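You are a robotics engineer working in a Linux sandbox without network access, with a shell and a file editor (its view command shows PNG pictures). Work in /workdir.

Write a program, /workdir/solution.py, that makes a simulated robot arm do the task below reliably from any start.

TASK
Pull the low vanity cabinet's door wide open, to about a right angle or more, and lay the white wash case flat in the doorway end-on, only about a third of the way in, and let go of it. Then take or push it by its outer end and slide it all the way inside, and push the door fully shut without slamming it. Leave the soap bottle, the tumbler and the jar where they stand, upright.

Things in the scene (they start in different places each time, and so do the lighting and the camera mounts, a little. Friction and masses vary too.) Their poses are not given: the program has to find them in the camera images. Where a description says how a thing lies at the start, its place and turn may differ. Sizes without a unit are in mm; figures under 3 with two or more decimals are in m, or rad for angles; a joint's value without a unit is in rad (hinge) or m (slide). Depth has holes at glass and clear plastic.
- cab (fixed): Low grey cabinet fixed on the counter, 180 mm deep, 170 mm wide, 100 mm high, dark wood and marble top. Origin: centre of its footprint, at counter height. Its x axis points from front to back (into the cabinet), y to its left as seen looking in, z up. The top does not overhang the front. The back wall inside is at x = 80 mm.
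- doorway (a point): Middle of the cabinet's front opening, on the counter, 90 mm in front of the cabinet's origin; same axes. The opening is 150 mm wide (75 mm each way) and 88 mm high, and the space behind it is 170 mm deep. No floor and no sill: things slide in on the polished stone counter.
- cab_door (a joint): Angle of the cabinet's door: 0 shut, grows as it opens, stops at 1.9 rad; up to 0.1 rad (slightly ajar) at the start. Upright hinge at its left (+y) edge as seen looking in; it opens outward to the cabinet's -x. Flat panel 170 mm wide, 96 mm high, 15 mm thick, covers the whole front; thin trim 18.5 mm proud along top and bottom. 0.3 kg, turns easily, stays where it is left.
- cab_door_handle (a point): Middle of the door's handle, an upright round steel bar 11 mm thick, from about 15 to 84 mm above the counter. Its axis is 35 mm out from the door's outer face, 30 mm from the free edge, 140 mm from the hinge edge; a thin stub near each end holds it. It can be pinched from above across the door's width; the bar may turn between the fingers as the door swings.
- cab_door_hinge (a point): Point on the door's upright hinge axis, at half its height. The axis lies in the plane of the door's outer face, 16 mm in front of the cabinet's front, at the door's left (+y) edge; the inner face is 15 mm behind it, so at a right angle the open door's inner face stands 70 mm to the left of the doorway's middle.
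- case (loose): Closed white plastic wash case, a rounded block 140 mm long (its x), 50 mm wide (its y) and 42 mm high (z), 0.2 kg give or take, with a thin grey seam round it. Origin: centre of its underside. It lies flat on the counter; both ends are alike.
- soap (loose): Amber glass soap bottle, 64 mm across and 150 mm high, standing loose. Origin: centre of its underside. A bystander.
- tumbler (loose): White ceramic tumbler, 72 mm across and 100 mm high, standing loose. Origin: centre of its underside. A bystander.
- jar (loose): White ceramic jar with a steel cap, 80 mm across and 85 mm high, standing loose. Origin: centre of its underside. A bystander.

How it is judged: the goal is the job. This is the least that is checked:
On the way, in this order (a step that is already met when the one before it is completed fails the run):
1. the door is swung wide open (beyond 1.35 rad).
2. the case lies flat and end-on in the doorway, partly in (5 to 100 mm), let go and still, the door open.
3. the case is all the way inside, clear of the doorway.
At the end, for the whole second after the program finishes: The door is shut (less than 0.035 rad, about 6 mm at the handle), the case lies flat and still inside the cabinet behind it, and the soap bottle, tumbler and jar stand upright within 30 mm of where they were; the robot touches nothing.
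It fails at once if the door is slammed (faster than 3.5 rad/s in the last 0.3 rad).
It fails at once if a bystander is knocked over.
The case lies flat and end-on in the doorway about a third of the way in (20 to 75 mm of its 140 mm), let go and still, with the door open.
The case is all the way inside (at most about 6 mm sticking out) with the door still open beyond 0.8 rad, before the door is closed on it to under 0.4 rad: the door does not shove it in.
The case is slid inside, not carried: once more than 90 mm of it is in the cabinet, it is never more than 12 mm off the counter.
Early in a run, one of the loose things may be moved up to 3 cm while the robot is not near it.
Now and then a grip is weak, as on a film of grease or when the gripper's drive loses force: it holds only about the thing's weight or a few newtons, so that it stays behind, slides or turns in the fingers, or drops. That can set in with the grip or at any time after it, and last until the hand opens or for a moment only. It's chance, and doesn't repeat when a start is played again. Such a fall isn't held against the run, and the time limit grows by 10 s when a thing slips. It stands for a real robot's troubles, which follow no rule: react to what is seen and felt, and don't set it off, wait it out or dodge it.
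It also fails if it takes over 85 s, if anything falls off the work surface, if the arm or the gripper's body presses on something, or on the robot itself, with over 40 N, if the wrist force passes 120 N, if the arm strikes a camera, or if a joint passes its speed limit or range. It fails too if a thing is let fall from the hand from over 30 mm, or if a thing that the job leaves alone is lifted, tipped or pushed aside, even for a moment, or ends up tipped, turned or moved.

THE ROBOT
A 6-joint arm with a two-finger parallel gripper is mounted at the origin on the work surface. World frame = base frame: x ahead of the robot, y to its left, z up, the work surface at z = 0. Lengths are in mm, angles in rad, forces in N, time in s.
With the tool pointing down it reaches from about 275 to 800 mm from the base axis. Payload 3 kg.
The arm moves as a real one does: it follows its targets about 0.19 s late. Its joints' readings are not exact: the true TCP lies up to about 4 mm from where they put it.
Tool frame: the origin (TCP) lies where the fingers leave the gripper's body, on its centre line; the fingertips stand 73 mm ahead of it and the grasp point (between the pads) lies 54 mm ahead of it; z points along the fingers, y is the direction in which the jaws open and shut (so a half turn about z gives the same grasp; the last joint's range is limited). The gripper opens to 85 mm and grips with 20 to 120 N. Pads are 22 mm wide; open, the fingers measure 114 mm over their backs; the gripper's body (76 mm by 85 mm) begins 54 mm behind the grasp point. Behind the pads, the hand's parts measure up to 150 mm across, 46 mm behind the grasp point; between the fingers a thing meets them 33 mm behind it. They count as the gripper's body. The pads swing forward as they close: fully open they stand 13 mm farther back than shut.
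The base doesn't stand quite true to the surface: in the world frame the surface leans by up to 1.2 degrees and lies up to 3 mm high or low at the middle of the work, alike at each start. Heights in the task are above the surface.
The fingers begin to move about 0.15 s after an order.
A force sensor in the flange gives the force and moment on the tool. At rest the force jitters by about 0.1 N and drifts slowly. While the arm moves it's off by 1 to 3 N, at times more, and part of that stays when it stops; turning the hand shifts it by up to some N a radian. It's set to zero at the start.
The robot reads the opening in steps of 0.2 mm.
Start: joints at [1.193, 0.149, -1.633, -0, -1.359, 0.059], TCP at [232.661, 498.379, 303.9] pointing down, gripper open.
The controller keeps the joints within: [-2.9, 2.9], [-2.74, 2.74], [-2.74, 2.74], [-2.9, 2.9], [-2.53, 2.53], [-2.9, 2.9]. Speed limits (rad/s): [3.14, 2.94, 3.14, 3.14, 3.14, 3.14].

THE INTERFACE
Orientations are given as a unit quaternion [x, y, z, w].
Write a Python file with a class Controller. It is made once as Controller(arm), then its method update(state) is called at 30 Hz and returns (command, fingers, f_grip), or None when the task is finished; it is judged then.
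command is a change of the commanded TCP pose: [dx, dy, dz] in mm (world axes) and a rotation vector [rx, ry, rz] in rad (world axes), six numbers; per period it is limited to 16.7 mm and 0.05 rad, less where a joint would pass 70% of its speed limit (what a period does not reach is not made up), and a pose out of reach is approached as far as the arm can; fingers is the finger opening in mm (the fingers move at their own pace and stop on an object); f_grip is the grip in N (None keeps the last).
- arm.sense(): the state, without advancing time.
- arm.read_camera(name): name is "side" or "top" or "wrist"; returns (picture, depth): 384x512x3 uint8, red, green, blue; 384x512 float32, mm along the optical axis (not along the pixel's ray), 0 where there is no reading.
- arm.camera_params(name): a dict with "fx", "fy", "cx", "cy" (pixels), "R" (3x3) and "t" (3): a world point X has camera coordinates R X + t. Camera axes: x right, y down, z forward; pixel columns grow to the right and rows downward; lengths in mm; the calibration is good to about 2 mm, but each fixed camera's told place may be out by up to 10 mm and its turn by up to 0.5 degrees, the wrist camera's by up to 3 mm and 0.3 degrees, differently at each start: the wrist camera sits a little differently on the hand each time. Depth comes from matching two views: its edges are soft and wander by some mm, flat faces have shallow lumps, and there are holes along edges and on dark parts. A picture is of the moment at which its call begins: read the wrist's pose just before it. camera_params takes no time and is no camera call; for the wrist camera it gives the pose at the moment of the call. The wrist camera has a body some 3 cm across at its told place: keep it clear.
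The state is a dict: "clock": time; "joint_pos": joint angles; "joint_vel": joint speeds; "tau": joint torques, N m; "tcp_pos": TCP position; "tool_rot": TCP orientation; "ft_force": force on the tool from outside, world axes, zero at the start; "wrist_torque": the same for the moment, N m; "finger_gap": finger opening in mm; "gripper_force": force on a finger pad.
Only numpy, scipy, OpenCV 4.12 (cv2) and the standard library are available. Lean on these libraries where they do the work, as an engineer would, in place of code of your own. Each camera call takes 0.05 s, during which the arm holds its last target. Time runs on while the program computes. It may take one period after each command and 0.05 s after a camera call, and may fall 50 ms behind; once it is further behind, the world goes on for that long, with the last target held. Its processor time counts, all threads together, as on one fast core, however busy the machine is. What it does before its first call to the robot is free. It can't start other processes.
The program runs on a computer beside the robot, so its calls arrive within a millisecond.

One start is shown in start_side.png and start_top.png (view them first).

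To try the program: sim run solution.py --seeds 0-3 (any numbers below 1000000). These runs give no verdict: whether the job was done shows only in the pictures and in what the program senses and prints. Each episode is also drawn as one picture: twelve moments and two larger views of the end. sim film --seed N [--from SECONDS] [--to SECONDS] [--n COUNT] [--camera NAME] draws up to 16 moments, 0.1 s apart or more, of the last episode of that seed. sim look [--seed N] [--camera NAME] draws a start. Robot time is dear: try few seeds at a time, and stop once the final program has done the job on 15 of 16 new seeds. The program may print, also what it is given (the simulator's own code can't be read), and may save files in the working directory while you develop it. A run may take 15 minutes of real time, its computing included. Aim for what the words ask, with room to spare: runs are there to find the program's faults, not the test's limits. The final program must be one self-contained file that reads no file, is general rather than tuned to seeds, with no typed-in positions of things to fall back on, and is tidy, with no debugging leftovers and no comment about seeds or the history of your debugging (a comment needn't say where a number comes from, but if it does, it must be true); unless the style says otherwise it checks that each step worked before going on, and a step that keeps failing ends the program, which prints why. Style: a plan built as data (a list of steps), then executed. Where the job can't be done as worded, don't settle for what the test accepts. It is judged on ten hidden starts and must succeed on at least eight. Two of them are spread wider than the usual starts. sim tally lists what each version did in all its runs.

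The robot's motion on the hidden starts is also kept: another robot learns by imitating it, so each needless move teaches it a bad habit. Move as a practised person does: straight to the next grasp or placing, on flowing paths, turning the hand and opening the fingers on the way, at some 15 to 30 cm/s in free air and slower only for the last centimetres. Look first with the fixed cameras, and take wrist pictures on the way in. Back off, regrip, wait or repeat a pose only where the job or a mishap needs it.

View /workdir/start_side.png

View /workdir/start_top.png

```bash
cd /workdir; ls -la; sim --help; sim run --help; sim look --help; sim film --help; nproc; python3 -c "import matplotlib; print('mpl')"
```

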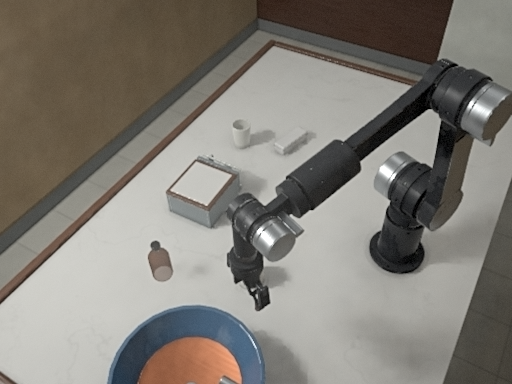

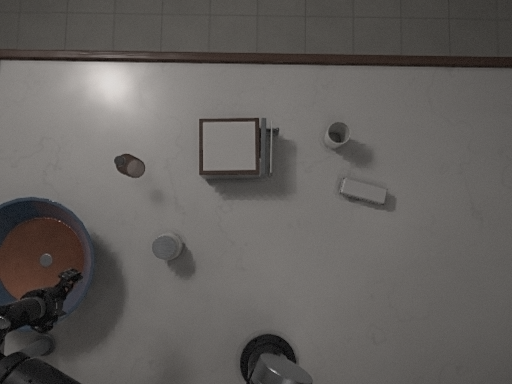

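```text
total 484
drwxr-xr-x  3 agent agent   4096 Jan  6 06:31 .
drwxr-xr-x 23 root  root    4096 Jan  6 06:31 ..
drwxr-xr-x  2 agent agent   4096 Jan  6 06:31 pics
-rw-r--r--  1 agent agent 257567 Jan  1  1970 start_side.png
-rw-r--r--  1 agent agent 223619 Jan  1  1970 start_top.png
usage: sim [-h] {run,look,film,tally} ...

positional arguments:
  {run,look,film,tally}

options:
  -h, --help            show this help message and exit
usage: sim run [-h] [--seeds SEEDS] [--film] program

positional arguments:
  program

options:
  -h, --help     show this help message and exit
  --seeds SEEDS
  --film
usage: sim look [-h] [--seed SEED] [--camera CAMERA]

options:
  -h, --help       show this help message and exit
  --seed SEED
  --camera CAMERA
usage: sim film [-h] [--seed SEED] [--from START] [--to STOP] [--n N]
                [--camera CAMERA]

options:
  -h, --help       show this help message and exit
  --seed SEED
  --from START
  --to STOP
  --n N
  --camera CAMERA
4
Traceback (most recent call last):
  File "<string>", line 1, in <module>
    import matplotlib; print('mpl')
    ^^^^^^^^^^^^^^^^^
ModuleNotFoundError: No module named 'matplotlib'
```

```bash
cd /workdir; mkdir -p data; cat > grab.py <<'E'
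import numpy as np, pickle, time, os
class Controller:
    def __init__(s, arm):
        s.arm=arm
    def update(s, st):
        d={'st':st}
        for n in ('top','side','wrist'):
            d[n]=(s.arm.camera_params(n),)+tuple(s.arm.read_camera(n))
        k=len(os.listdir('/workdir/data'))
        pickle.dump(d,open('/workdir/data/g%02d.pkl'%k,'wb'))
        if k==0:
            print(st)
            for n in ('top','side','wrist'): print(n,d[n][0])
        return None
E
time sim run grab.py --seeds 0-11; ls data pics; sim tally
```

```text
seed 0: ran (1.45 s)
  peaks (forces smoothed over 0.04 s; joint_speed as a share of its limit): {'wrist_N': 0.04, 'joint_speed': 0.0}
seed 1: ran (1.45 s)
  peaks (forces smoothed over 0.04 s; joint_speed as a share of its limit): {'wrist_N': 0.04, 'joint_speed': 0.0}
seed 2: ran (1.45 s)
  peaks (forces smoothed over 0.04 s; joint_speed as a share of its limit): {'wrist_N': 0.04, 'joint_speed': 0.0}
  printed:
    {'clock': 0.0, 'joint_pos': array([ 1.19289996e+00,  1.49600921e-01, -1.63354606e+00,  7.92505130e-05,
           -1.35950643e+00,  5.89015603e-02]), 'joint_vel': array([-3.08962689e-04, -3.00213865e-04, -4.69932930e-05,  3.69827486e-04,
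            1.18944693e-03, -6.73907009e-04]), 'tau': array([ 4.82863600e-02, -3.42033517e+01,  2.02520945e+01, -6.88934233e-01,
            3.26180841e-02, -3.15039352e-03]), 'tcp_pos': array([232.57525127, 498.21507869, 303.35185362]), 'tool_rot': array([ 8.43520866e-01,  5.37096142e-01, -4.52531892e-04,  2.79313945e-04]), 'ft_force': array([0., 0., 0.]), 'wrist_torque': array([-0.00017968,  0.00170041,  0.00128227]), 'gripper_force': 0.0, 'finger_gap': 85.426}
    top {'fx': 384.1409011328272, 'fy': 384.1409011328272, 'cx': 257.6646848534943, 'cy': 193.23556068770446, 'R': array([[ 0.01393705, -0.99918366,  0.03791802],
           [-0.99504647, -0.01759234, -0.09784187],
           [ 0.09842907, -0.03636656, -0.99447936]]), 't': array([  15.53484809,  512.35547577, 1184.13715923])}
    side {'fx': 497.7370437802505, 'fy': 497.7370437802505, 'cx': 258.15890792200105, 'cy': 186.94371874978972, 'R': array([[-0.84346203, -0.53715166,  0.00631678],
           [-0.38377002,  0.59430315, -0.70677036],
           [ 0.37588879, -0.59855815, -0.70741484]]), 't': array([ 457.3335121 ,  229.53219788, 1603.35092348])}
    wrist {'fx': 300.66651642849365, 'fy': 300.66651642849365, 'cx': 257.75395054552126, 'cy': 195.26539565654807, 'R': array([[ 9.06196601e-01, -4.22856608e-01, -9.46598664e-05],
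           [-4.08126425e-01, -8.74687827e-01,  2.61446030e-01],
           [-1.10636979e-01, -2.36882870e-01, -9.65218092e-01]]), 't': array([  1.88797499, 496.13864486, 521.22243187])}
seed 3: ran (1.45 s)
  peaks (forces smoothed over 0.04 s; joint_speed as a share of its limit): {'wrist_N': 0.04, 'joint_speed': 0.0}
seed 4: ran (1.45 s)
  peaks (forces smoothed over 0.04 s; joint_speed as a share of its limit): {'wrist_N': 0.04, 'joint_speed': 0.0}
seed 5: ran (1.45 s)
  peaks (forces smoothed over 0.04 s; joint_speed as a share of its limit): {'wrist_N': 0.04, 'joint_speed': 0.0}
seed 6: ran (1.45 s)
  peaks (forces smoothed over 0.04 s; joint_speed as a share of its limit): {'wrist_N': 0.04, 'joint_speed': 0.0}
seed 7: ran (1.45 s)
  peaks (forces smoothed over 0.04 s; joint_speed as a share of its limit): {'wrist_N': 0.04, 'joint_speed': 0.0}
seed 8: ran (1.45 s)
  peaks (forces smoothed over 0.04 s; joint_speed as a share of its limit): {'wrist_N': 0.04, 'joint_speed': 0.0}
seed 9: ran (1.45 s)
  peaks (forces smoothed over 0.04 s; joint_speed as a share of its limit): {'wrist_N': 0.04, 'joint_speed': 0.0}
seed 10: ran (1.45 s)
  peaks (forces smoothed over 0.04 s; joint_speed as a share of its limit): {'wrist_N': 0.04, 'joint_speed': 0.0}
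seed 11: ran (1.45 s)
  peaks (forces smoothed over 0.04 s; joint_speed as a share of its limit): {'wrist_N': 0.04, 'joint_speed': 0.0}
12 run
data:
g00.pkl
g01.pkl
g02.pkl
g03.pkl
g04.pkl
g05.pkl
g06.pkl
g07.pkl
g08.pkl
g09.pkl
g10.pkl
g11.pkl

pics:
version 1, grab.py: 12 runs, on seeds 0-11; peak wrist force 0 N, highest fall 0 mm, largest shift of a thing to be left alone 0 mm
The program as it stands hasn't run.

real	0m14.834s
user	0m0.051s
sys	0m0.000s
```

```bash
cd /workdir; cat > v.py <<'E'
import pickle,cv2,numpy as np,glob
D=[pickle.load(open(f,'rb')) for f in sorted(glob.glob('data/g*.pkl'))]
for n in ('top','side'):
    im=np.vstack([np.hstack([d[n][1] for d in D[i:i+4]]) for i in (0,4,8)])
    cv2.imwrite(f'pics/all_{n}.png',im[...,::-1])
def cloud(c):
    p,im,z=c
    v,u=np.mgrid[:384,:512]
    X=np.dstack([(u-p['cx'])/p['fx']*z,(v-p['cy'])/p['fy']*z,z])
    return (X-p['t'])@p['R']
out=[]
for d in D[:3]:
    r=[]
    for n in ('top','side','wrist'):
        W=cloud(d[n]); h=cv2.applyColorMap(np.clip((W[...,2]+20)*1.7,0,255).astype(np.uint8),cv2.COLORMAP_TURBO); h[d[n][2]==0]=0
        r.append(h)
    r.append(d['wrist'][1][...,::-1])
    out.append(np.hstack(r))
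cv2.imwrite('pics/h.png',np.vstack(out))
from scipy.spatial.transform import Rotation as R
for d in D[:4]:
    T=R.from_quat(d['st']['tool_rot']).as_matrix(); p=d['wrist'][0]
    print(T.T@(-p['R'].T@p['t']-d['st']['tcp_pos']),'\n',T.T@p['R'].T)
    print([(-d[n][0]['R'].T@d[n][0]['t']).round() for n in('top','side')])
E
python3 v.py
```

View /workdir/pics/all_top.png

View /workdir/pics/all_side.png

View /workdir/pics/h.png

```text
[ 65.25180201  -1.95336255 -70.09757171] 
 [[ 2.19367190e-04 -9.65495563e-01 -2.60419409e-01]
 [ 9.99999973e-01  2.32510417e-04 -1.96628654e-05]
 [ 7.95346348e-05 -2.60419398e-01  9.65495588e-01]]
[array([ 393.,   68., 1227.]), array([-129., 1069., 1294.])]
[ 65.24669491  -1.95671516 -70.101991  ] 
 [[ 2.19862164e-04 -9.65495371e-01 -2.60420124e-01]
 [ 9.99999973e-01  2.33297746e-04 -2.06809523e-05]
 [ 8.07227916e-05 -2.60420112e-01  9.65495395e-01]]
[array([ 378.,   52., 1218.]), array([-126., 1062., 1271.])]
[ 65.24645067  -1.95738704 -70.10446178] 
 [[ 2.17856449e-04 -9.65494656e-01 -2.60422776e-01]
 [ 9.99999973e-01  2.30964393e-04 -1.97311649e-05]
 [ 7.91987228e-05 -2.60422765e-01  9.65494680e-01]]
[array([ 401.,   40., 1200.]), array([-126., 1048., 1256.])]
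[ 65.24831772  -1.95565352 -70.10358496] 
 [[ 2.18832199e-04 -9.65494975e-01 -2.60421591e-01]
 [ 9.99999973e-01  2.31999453e-04 -1.98221397e-05]
 [ 7.95558432e-05 -2.60421580e-01  9.65495000e-01]]
[array([ 406.,   51., 1227.]), array([-146., 1076., 1259.])]
```

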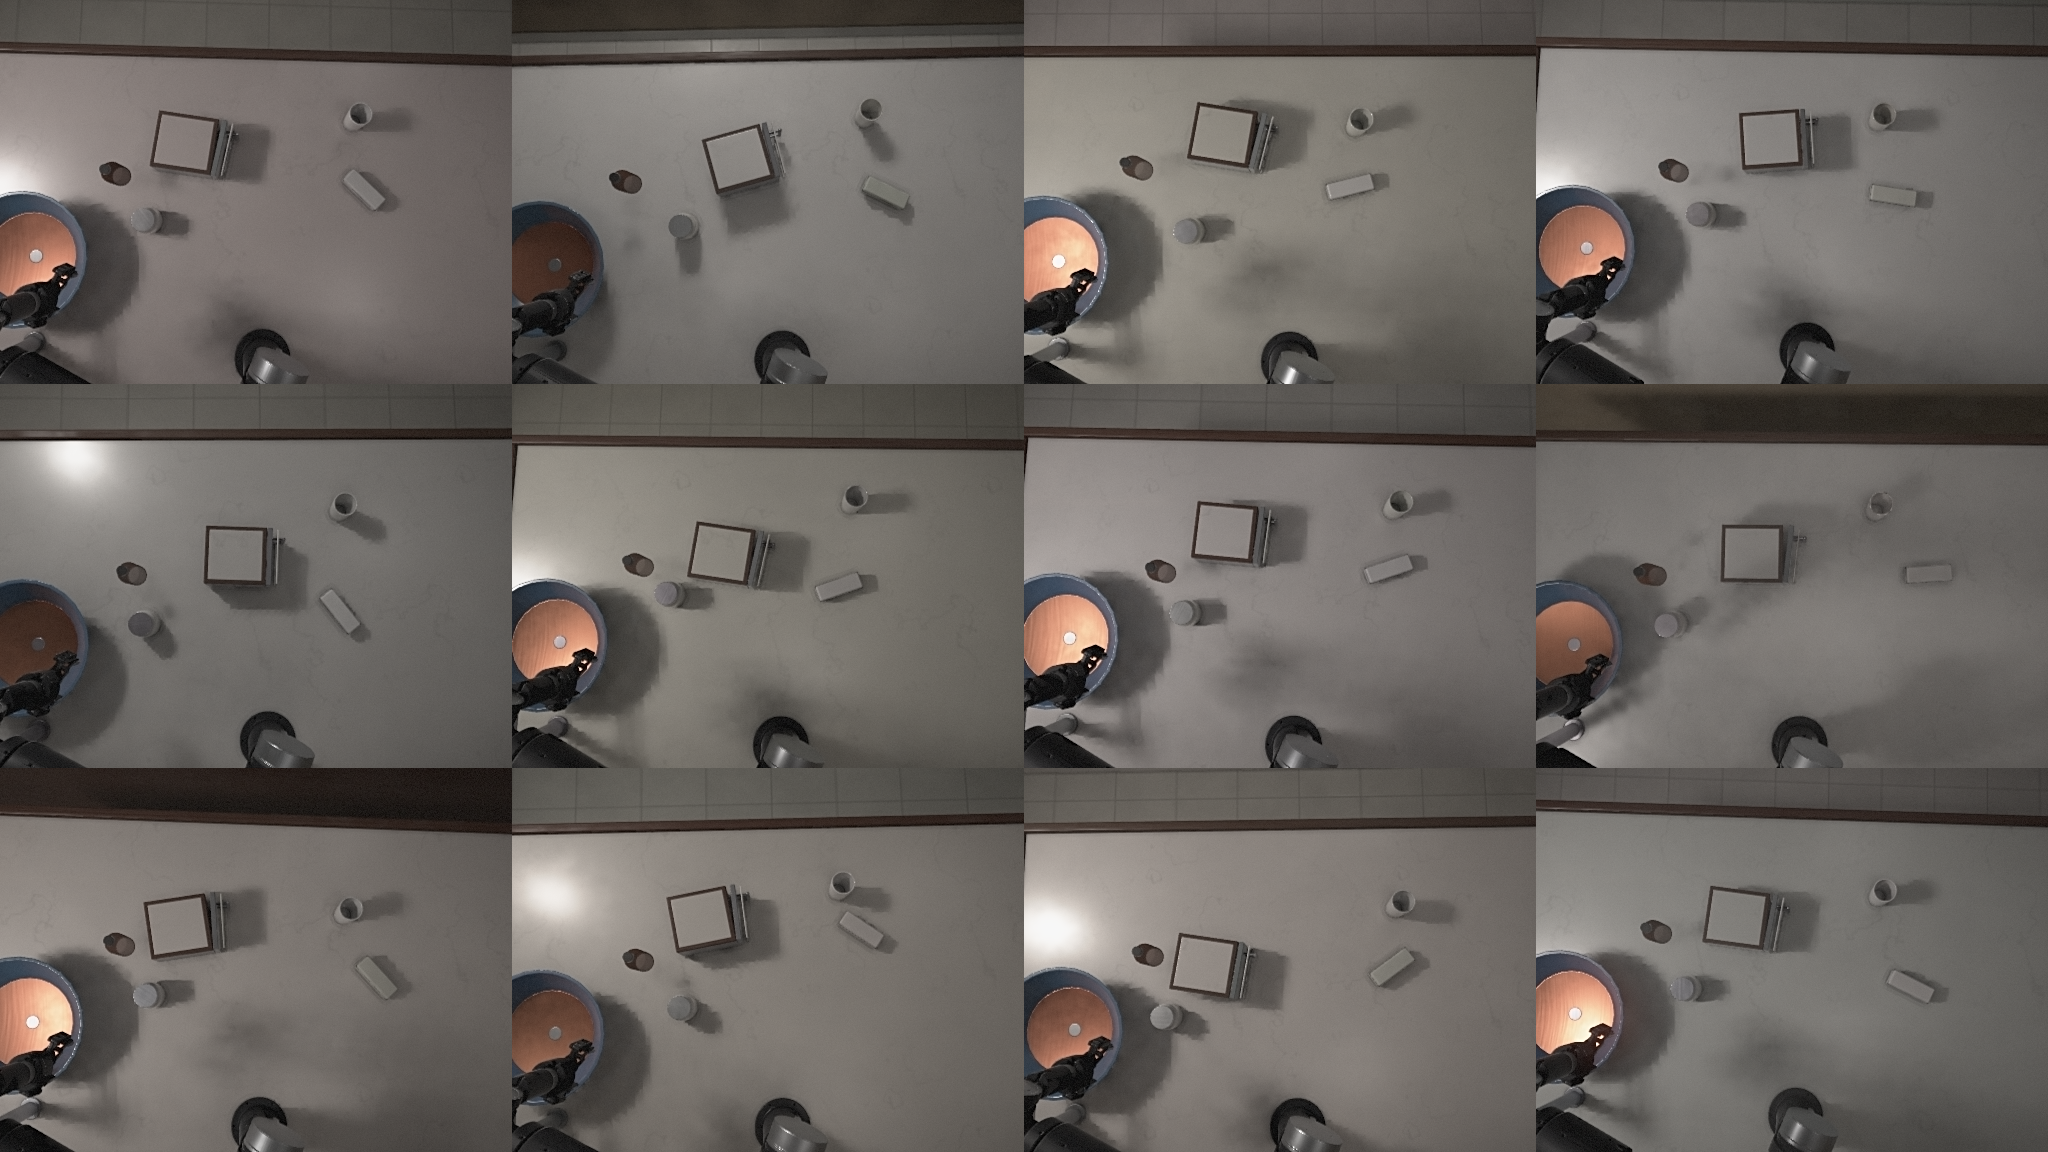

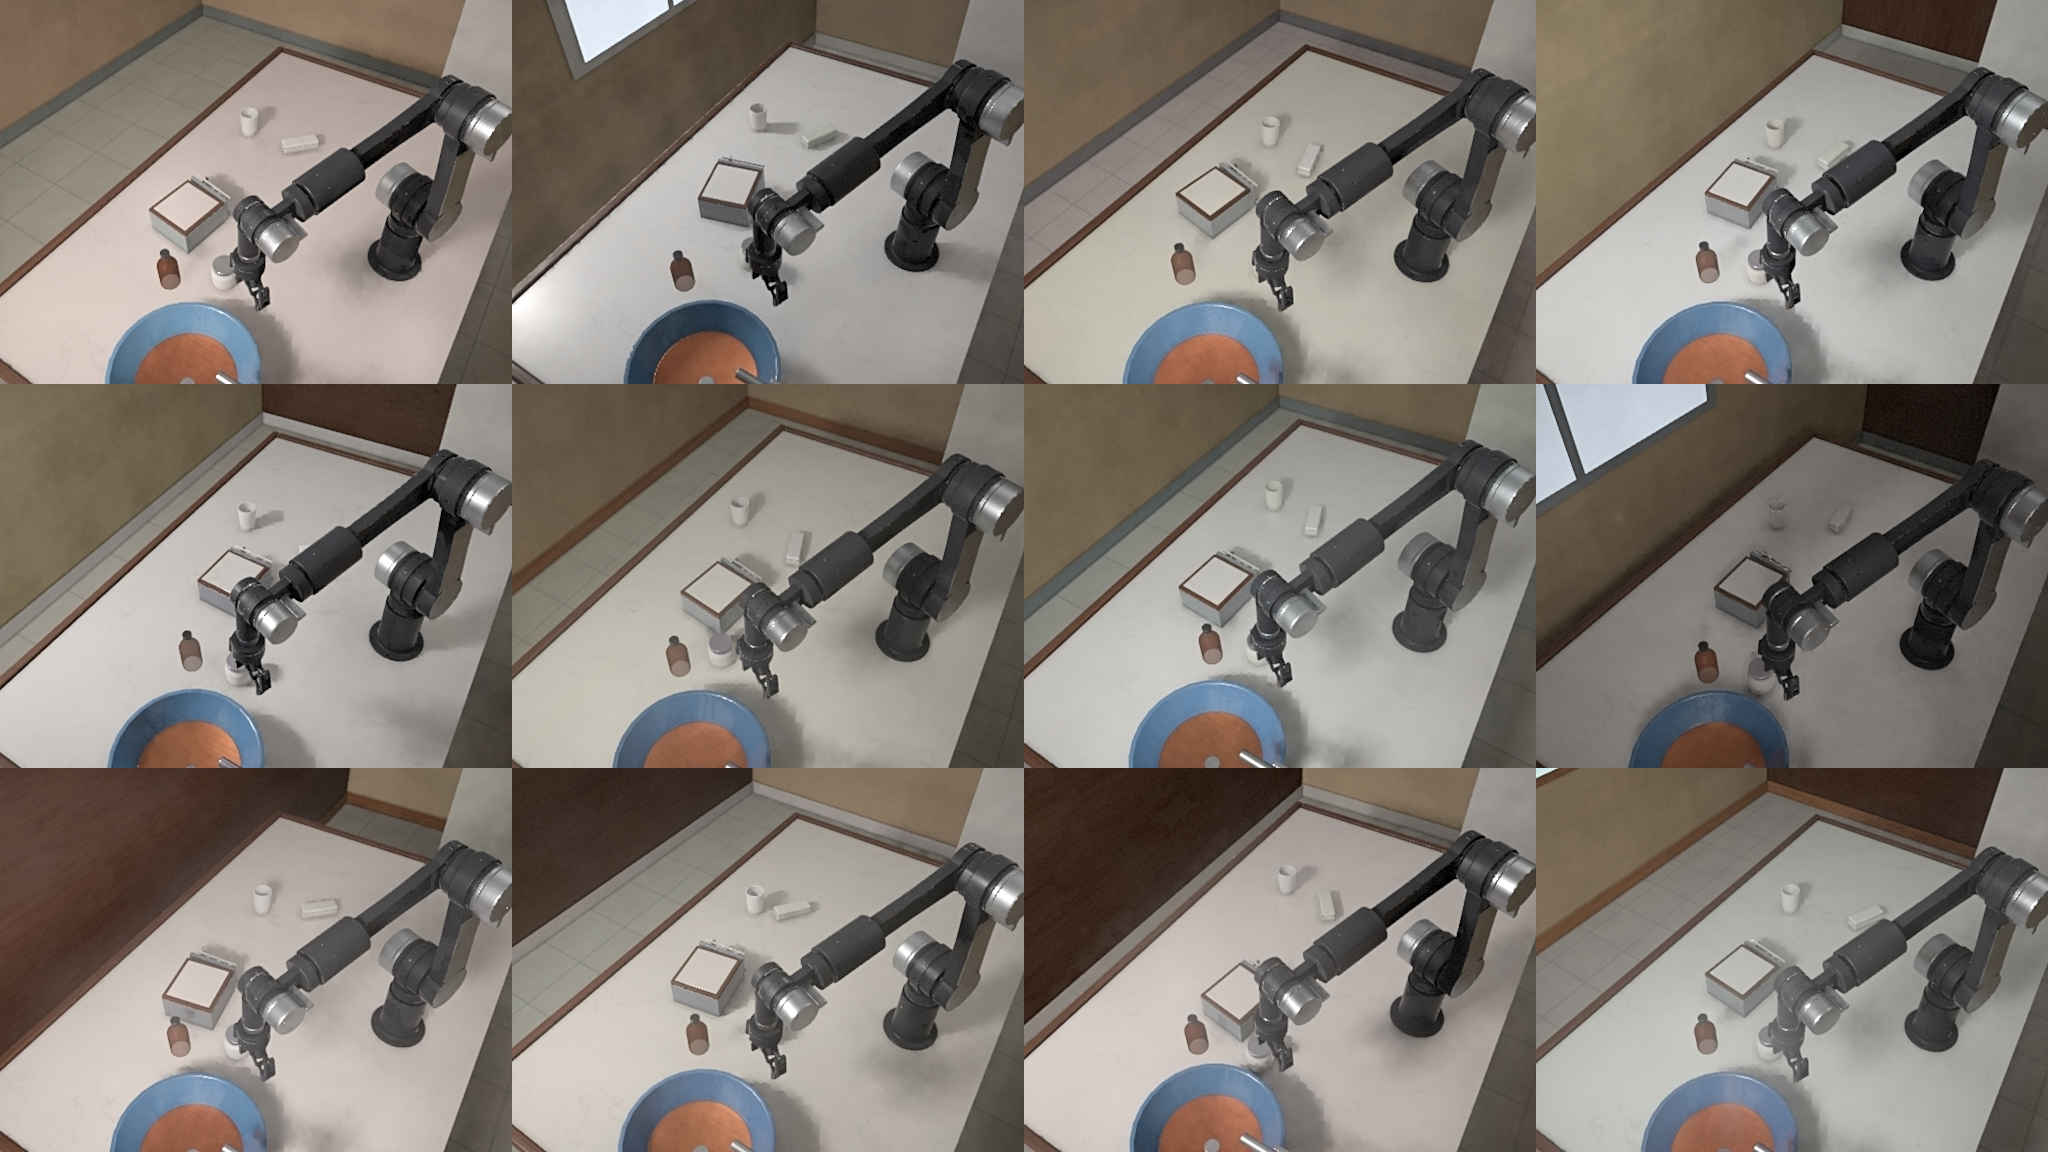

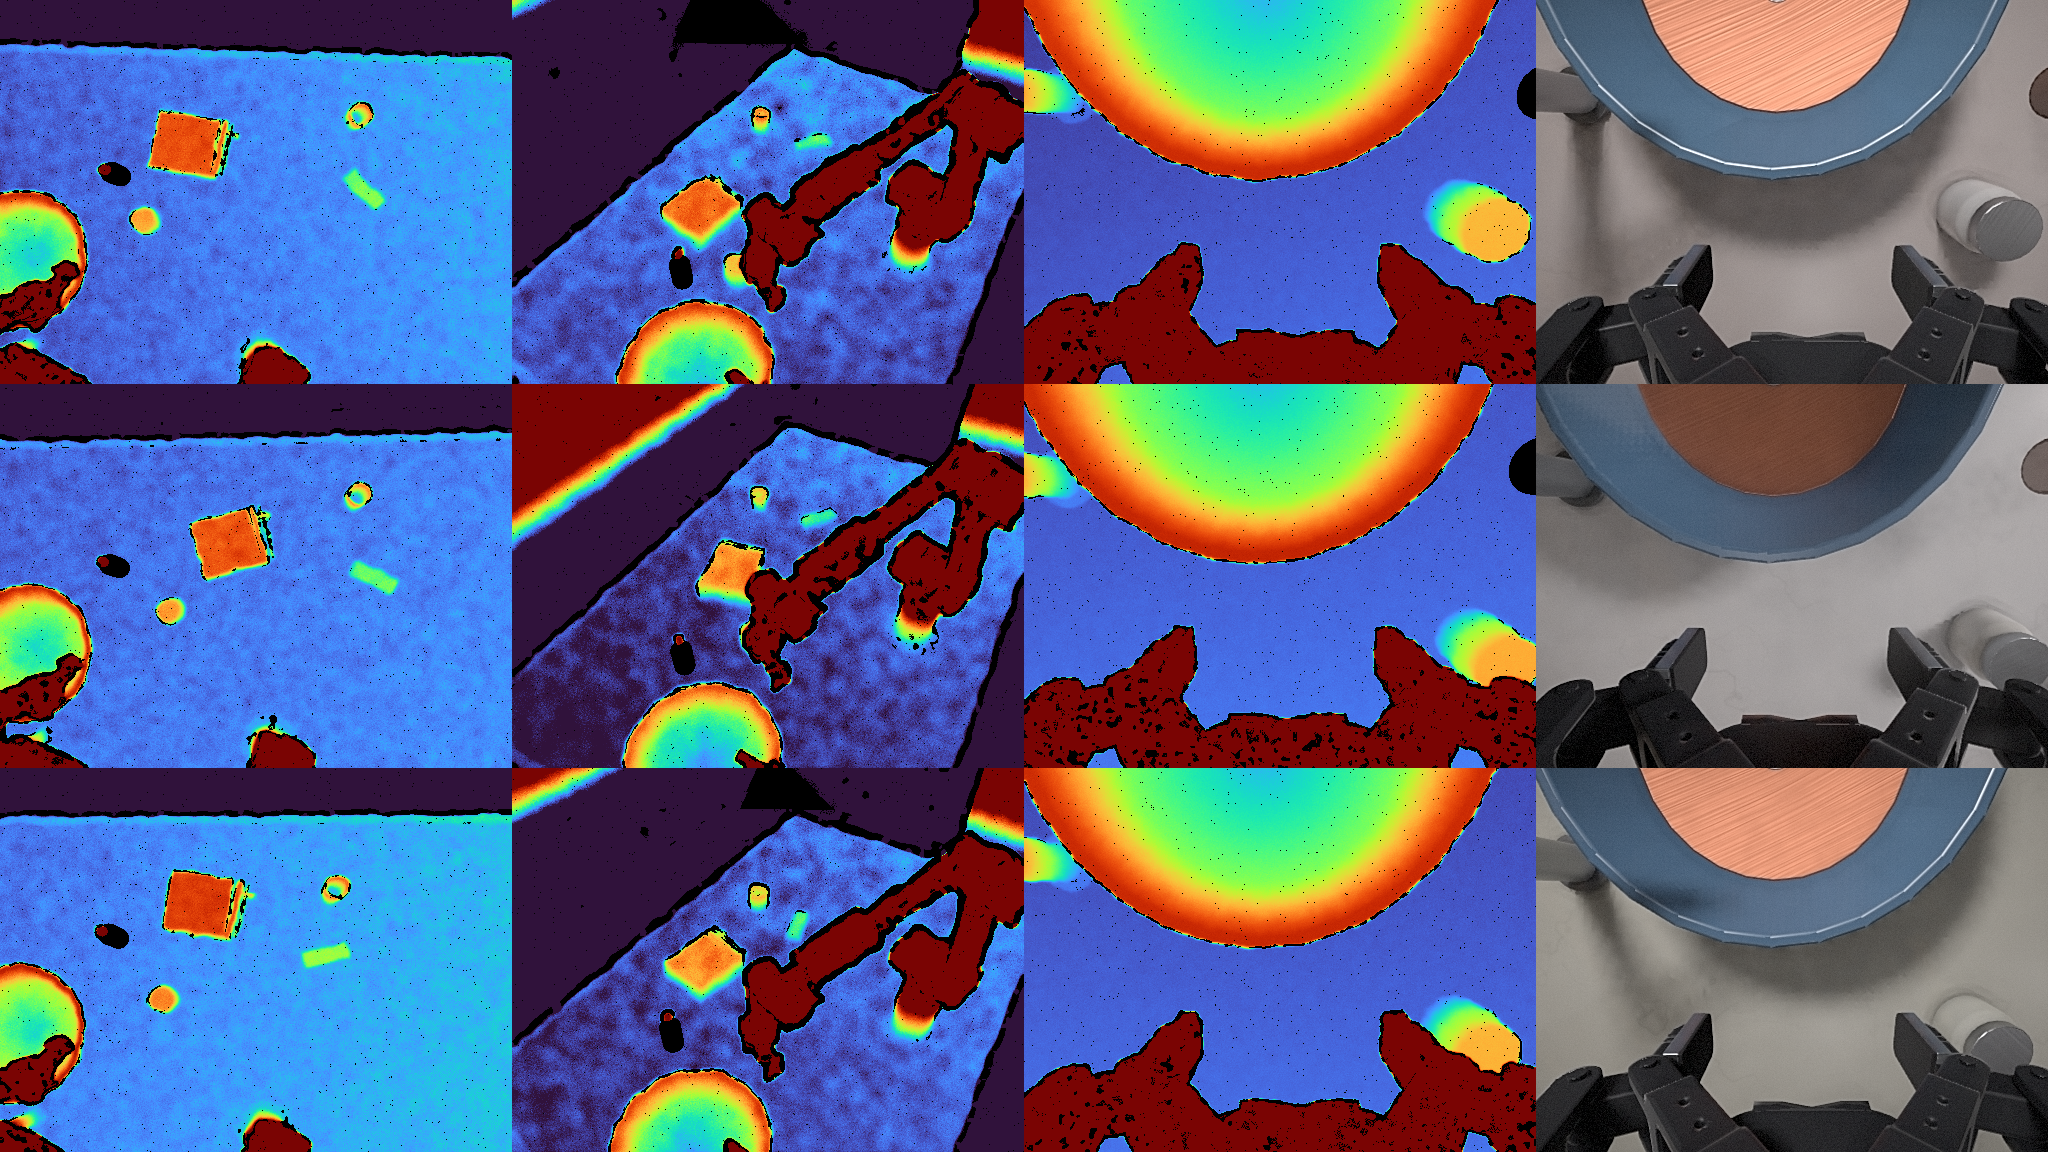

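```bash
cd /workdir; cat > v2.py <<'E'
import pickle,cv2,numpy as np,glob
D=[pickle.load(open(f,'rb')) for f in sorted(glob.glob('data/g*.pkl'))]
def cloud(c):
    p,im,z=c
    v,u=np.mgrid[:384,:512]
    X=np.dstack([(u-p['cx'])/p['fx']*z,(v-p['cy'])/p['fy']*z,z])
    return (X-p['t'])@p['R']
def plane(W,ok):
    P=W[ok&(abs(W[...,2])<40)][::7]
    A=np.c_[P[:,:2],np.ones(len(P))]; m=np.ones(len(P),bool)
    for t in (12,6,4,4):
        c=np.linalg.lstsq(A[m],P[m,2],rcond=None)[0]; m=abs(A@c-P[:,2])<t
    return c,(A@c-P[:,2])[m].std()
T=[]
for d in D:
    W=cloud(d['top']); ok=d['top'][2]>0
    c,s=plane(W,ok); print('plane',c.round(4),s.round(2),plane(cloud(d['wrist']),d['wrist'][2]>0))
    h=W[...,2]-W[...,:2]@c[:2]-c[2]
    m=cv2.morphologyEx(((h>20)&ok).astype(np.uint8),cv2.MORPH_CLOSE,np.ones((3,3)))
    n,l,st,_=cv2.connectedComponentsWithStats(m)
    for i in range(1,n):
        if st[i,4]<15: continue
        k=(l==i)&ok; top=np.percentile(h[k],85); k2=k&(h>top-15)
        r=cv2.minAreaRect(W[k2][:,:2].astype(np.float32))
        if top<200 and r[0][0]>300 and r[0][1]<550: print('  ',st[i,4],round(top),np.round(r[0]),np.round(r[1]),round(r[2]))
        if 90<top<110 and st[i,4]>2000 and r[0][0]>350: 
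            v,u=np.nonzero(k); u=int(u.mean());v=int(v.mean())
            a=d['top'][1][v-50:v+50,u-55:u+65,::-1]; hh=cv2.applyColorMap(np.clip(h*2,0,255).astype(np.uint8),cv2.COLORMAP_TURBO);hh[~ok]=0
            T.append(cv2.resize(np.vstack([a,hh[v-50:v+50,u-55:u+65]]),None,fx=4,fy=4,interpolation=cv2.INTER_NEAREST))
cv2.imwrite('pics/z.png',np.hstack(T[:4]))
E
python3 v2.py
```

View /workdir/pics/z.png

```text
plane [ 0.0032 -0.0113  2.8009] 2.06 (array([-7.72337792e-04, -1.71493778e-02,  2.64190836e+00]), np.float64(0.8543578150391572))
   577 79 [ 754. -284.] [62. 71.] 42
   4496 103 [651. 237.] [202. 169.] 81
   134 153 [560. 459.] [31. 27.] 87
   721 42 [ 527. -310.] [140.  55.] 47
   715 87 [421. 364.] [67. 65.] 20
plane [-2.9000e-03 -5.1000e-03  4.0799e+00] 2.05 (array([-4.52371034e-03, -1.73401416e-02,  6.54346709e+00]), np.float64(0.8507030639341117))
   501 80 [ 744. -270.] [61. 78.] 34
   4251 102 [599. 126.] [168. 191.] 14
   103 149 [542. 476.] [31. 24.] 40
   824 43 [ 494. -319.] [142.  55.] 62
   626 87 [401. 306.] [60. 66.] 34
plane [-2.40000e-03 -1.09000e-02  1.16411e+01] 2.04 (array([-0.00711293, -0.01551182,  4.45643331]), np.float64(0.8401705125637902))
   4771 102 [672. 184.] [204. 172.] 81
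   511 77 [ 722. -212.] [72. 74.] 84
   103 150 [584. 451.] [26. 25.] 12
   758 43 [ 525. -186.] [ 47. 143.] 13
   674 86 [399. 300.] [69. 62.] 75
plane [-1.6000e-03 -1.8300e-02  4.9382e+00] 2.05 (array([-0.00575762, -0.01687067,  5.27685327]), np.float64(0.8473136929646442))
   544 81 [ 727. -220.] [62. 81.] 46
   4412 103 [639. 111.] [174. 199.] 6
   106 152 [544. 416.] [29. 24.] 85
   769 43 [ 483. -265.] [139.  51.] 84
   605 87 [413. 330.] [72. 55.] 1
plane [-1.1000e-03 -1.2500e-02 -1.2992e+00] 2.05 (array([-2.64026040e-03, -1.66669240e-02,  2.82602884e+00]), np.float64(0.8555974794269753))
   538 80 [ 707. -237.] [67. 75.] 19
   4448 102 [554.  86.] [192. 168.] 88
   122 151 [509. 405.] [32. 26.] 87
   765 43 [ 384. -222.] [140.  52.] 37
   721 84 [359. 371.] [63. 68.] 33
plane [-0.0039 -0.0123  1.4759] 2.06 (array([-0.00451453, -0.01709278,  4.03699532]), np.float64(0.843806588992852))
   562 78 [ 748. -219.] [67. 81.] 61
   4108 102 [566. 175.] [201. 166.] 82
   98 151 [534. 444.] [22. 29.] 24
   683 44 [ 476. -173.] [ 46. 134.] 20
   640 87 [450. 348.] [66. 61.] 48
plane [ 5.300e-03 -1.380e-02 -6.918e+00] 2.05 (array([-3.41758160e-03, -1.95965229e-02,  5.67382686e+00]), np.float64(0.8445239199827721))
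   611 81 [ 733. -304.] [66. 79.] 52
   4688 103 [622. 211.] [200. 173.] 86
   760 43 [ 537. -281.] [ 51. 147.] 17
   111 151 [505. 414.] [26. 28.] 9
   703 84 [381. 332.] [64. 65.] 48
plane [ 7.0000e-04 -1.9400e-02  6.6836e+00] 2.05 (array([-5.13607503e-03, -1.72634748e-02,  7.82270883e+00]), np.float64(0.8334374577307062))
   528 78 [ 724. -242.] [66. 74.] 76
   4367 103 [569. 131.] [204. 167.] 89
   747 44 [ 523. -393.] [ 49. 140.] 5
   123 149 [505. 452.] [26. 30.] 3
   747 86 [360. 388.] [67. 68.] 71
plane [-1.2000e-03 -1.3100e-02  4.7941e+00] 2.05 (array([-9.52344638e-04, -1.84405333e-02,  1.65799659e+00]), np.float64(0.853773760857257))
   4727 102 [595. 239.] [172. 208.] 9
   518 78 [ 660. -258.] [63. 81.] 46
   140 150 [542. 432.] [31. 27.] 50
   733 44 [ 459. -358.] [137.  52.] 44
   660 85 [387. 339.] [62. 64.] 1
plane [ 0.0006 -0.0137  0.2984] 2.04 (array([-8.31181827e-04, -1.40318896e-02,  4.51379357e+00]), np.float64(0.8420069472876512))
   496 78 [ 747. -199.] [64. 76.] 43
   4508 103 [643. 221.] [173. 205.] 10
   771 43 [ 609. -261.] [147.  53.] 55
   123 149 [527. 432.] [25. 26.] 86
   636 85 [380. 301.] [65. 69.] 26
plane [-0.0056 -0.0137 -4.1279] 2.05 (array([ 0.00068381, -0.01876931,  0.52361591]), np.float64(0.8672567278111849))
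   447 79 [ 673. -326.] [59. 76.] 33
   4314 103 [481. 269.] [197. 170.] 81
   128 151 [516. 459.] [28. 31.] 34
   798 44 [ 477. -301.] [ 53. 142.] 37
   694 86 [329. 400.] [69. 64.] 44
plane [-2.5000e-03 -6.3000e-03  6.4629e+00] 2.04 (array([-0.00530419, -0.01538072,  2.90596578]), np.float64(0.8644525798155199))
   508 77 [ 697. -247.] [72. 73.] 26
   4377 102 [602. 182.] [202. 169.] 83
   119 147 [558. 440.] [29. 23.] 88
   686 44 [ 411. -345.] [138.  49.] 64
   690 86 [387. 348.] [59. 71.] 1
```

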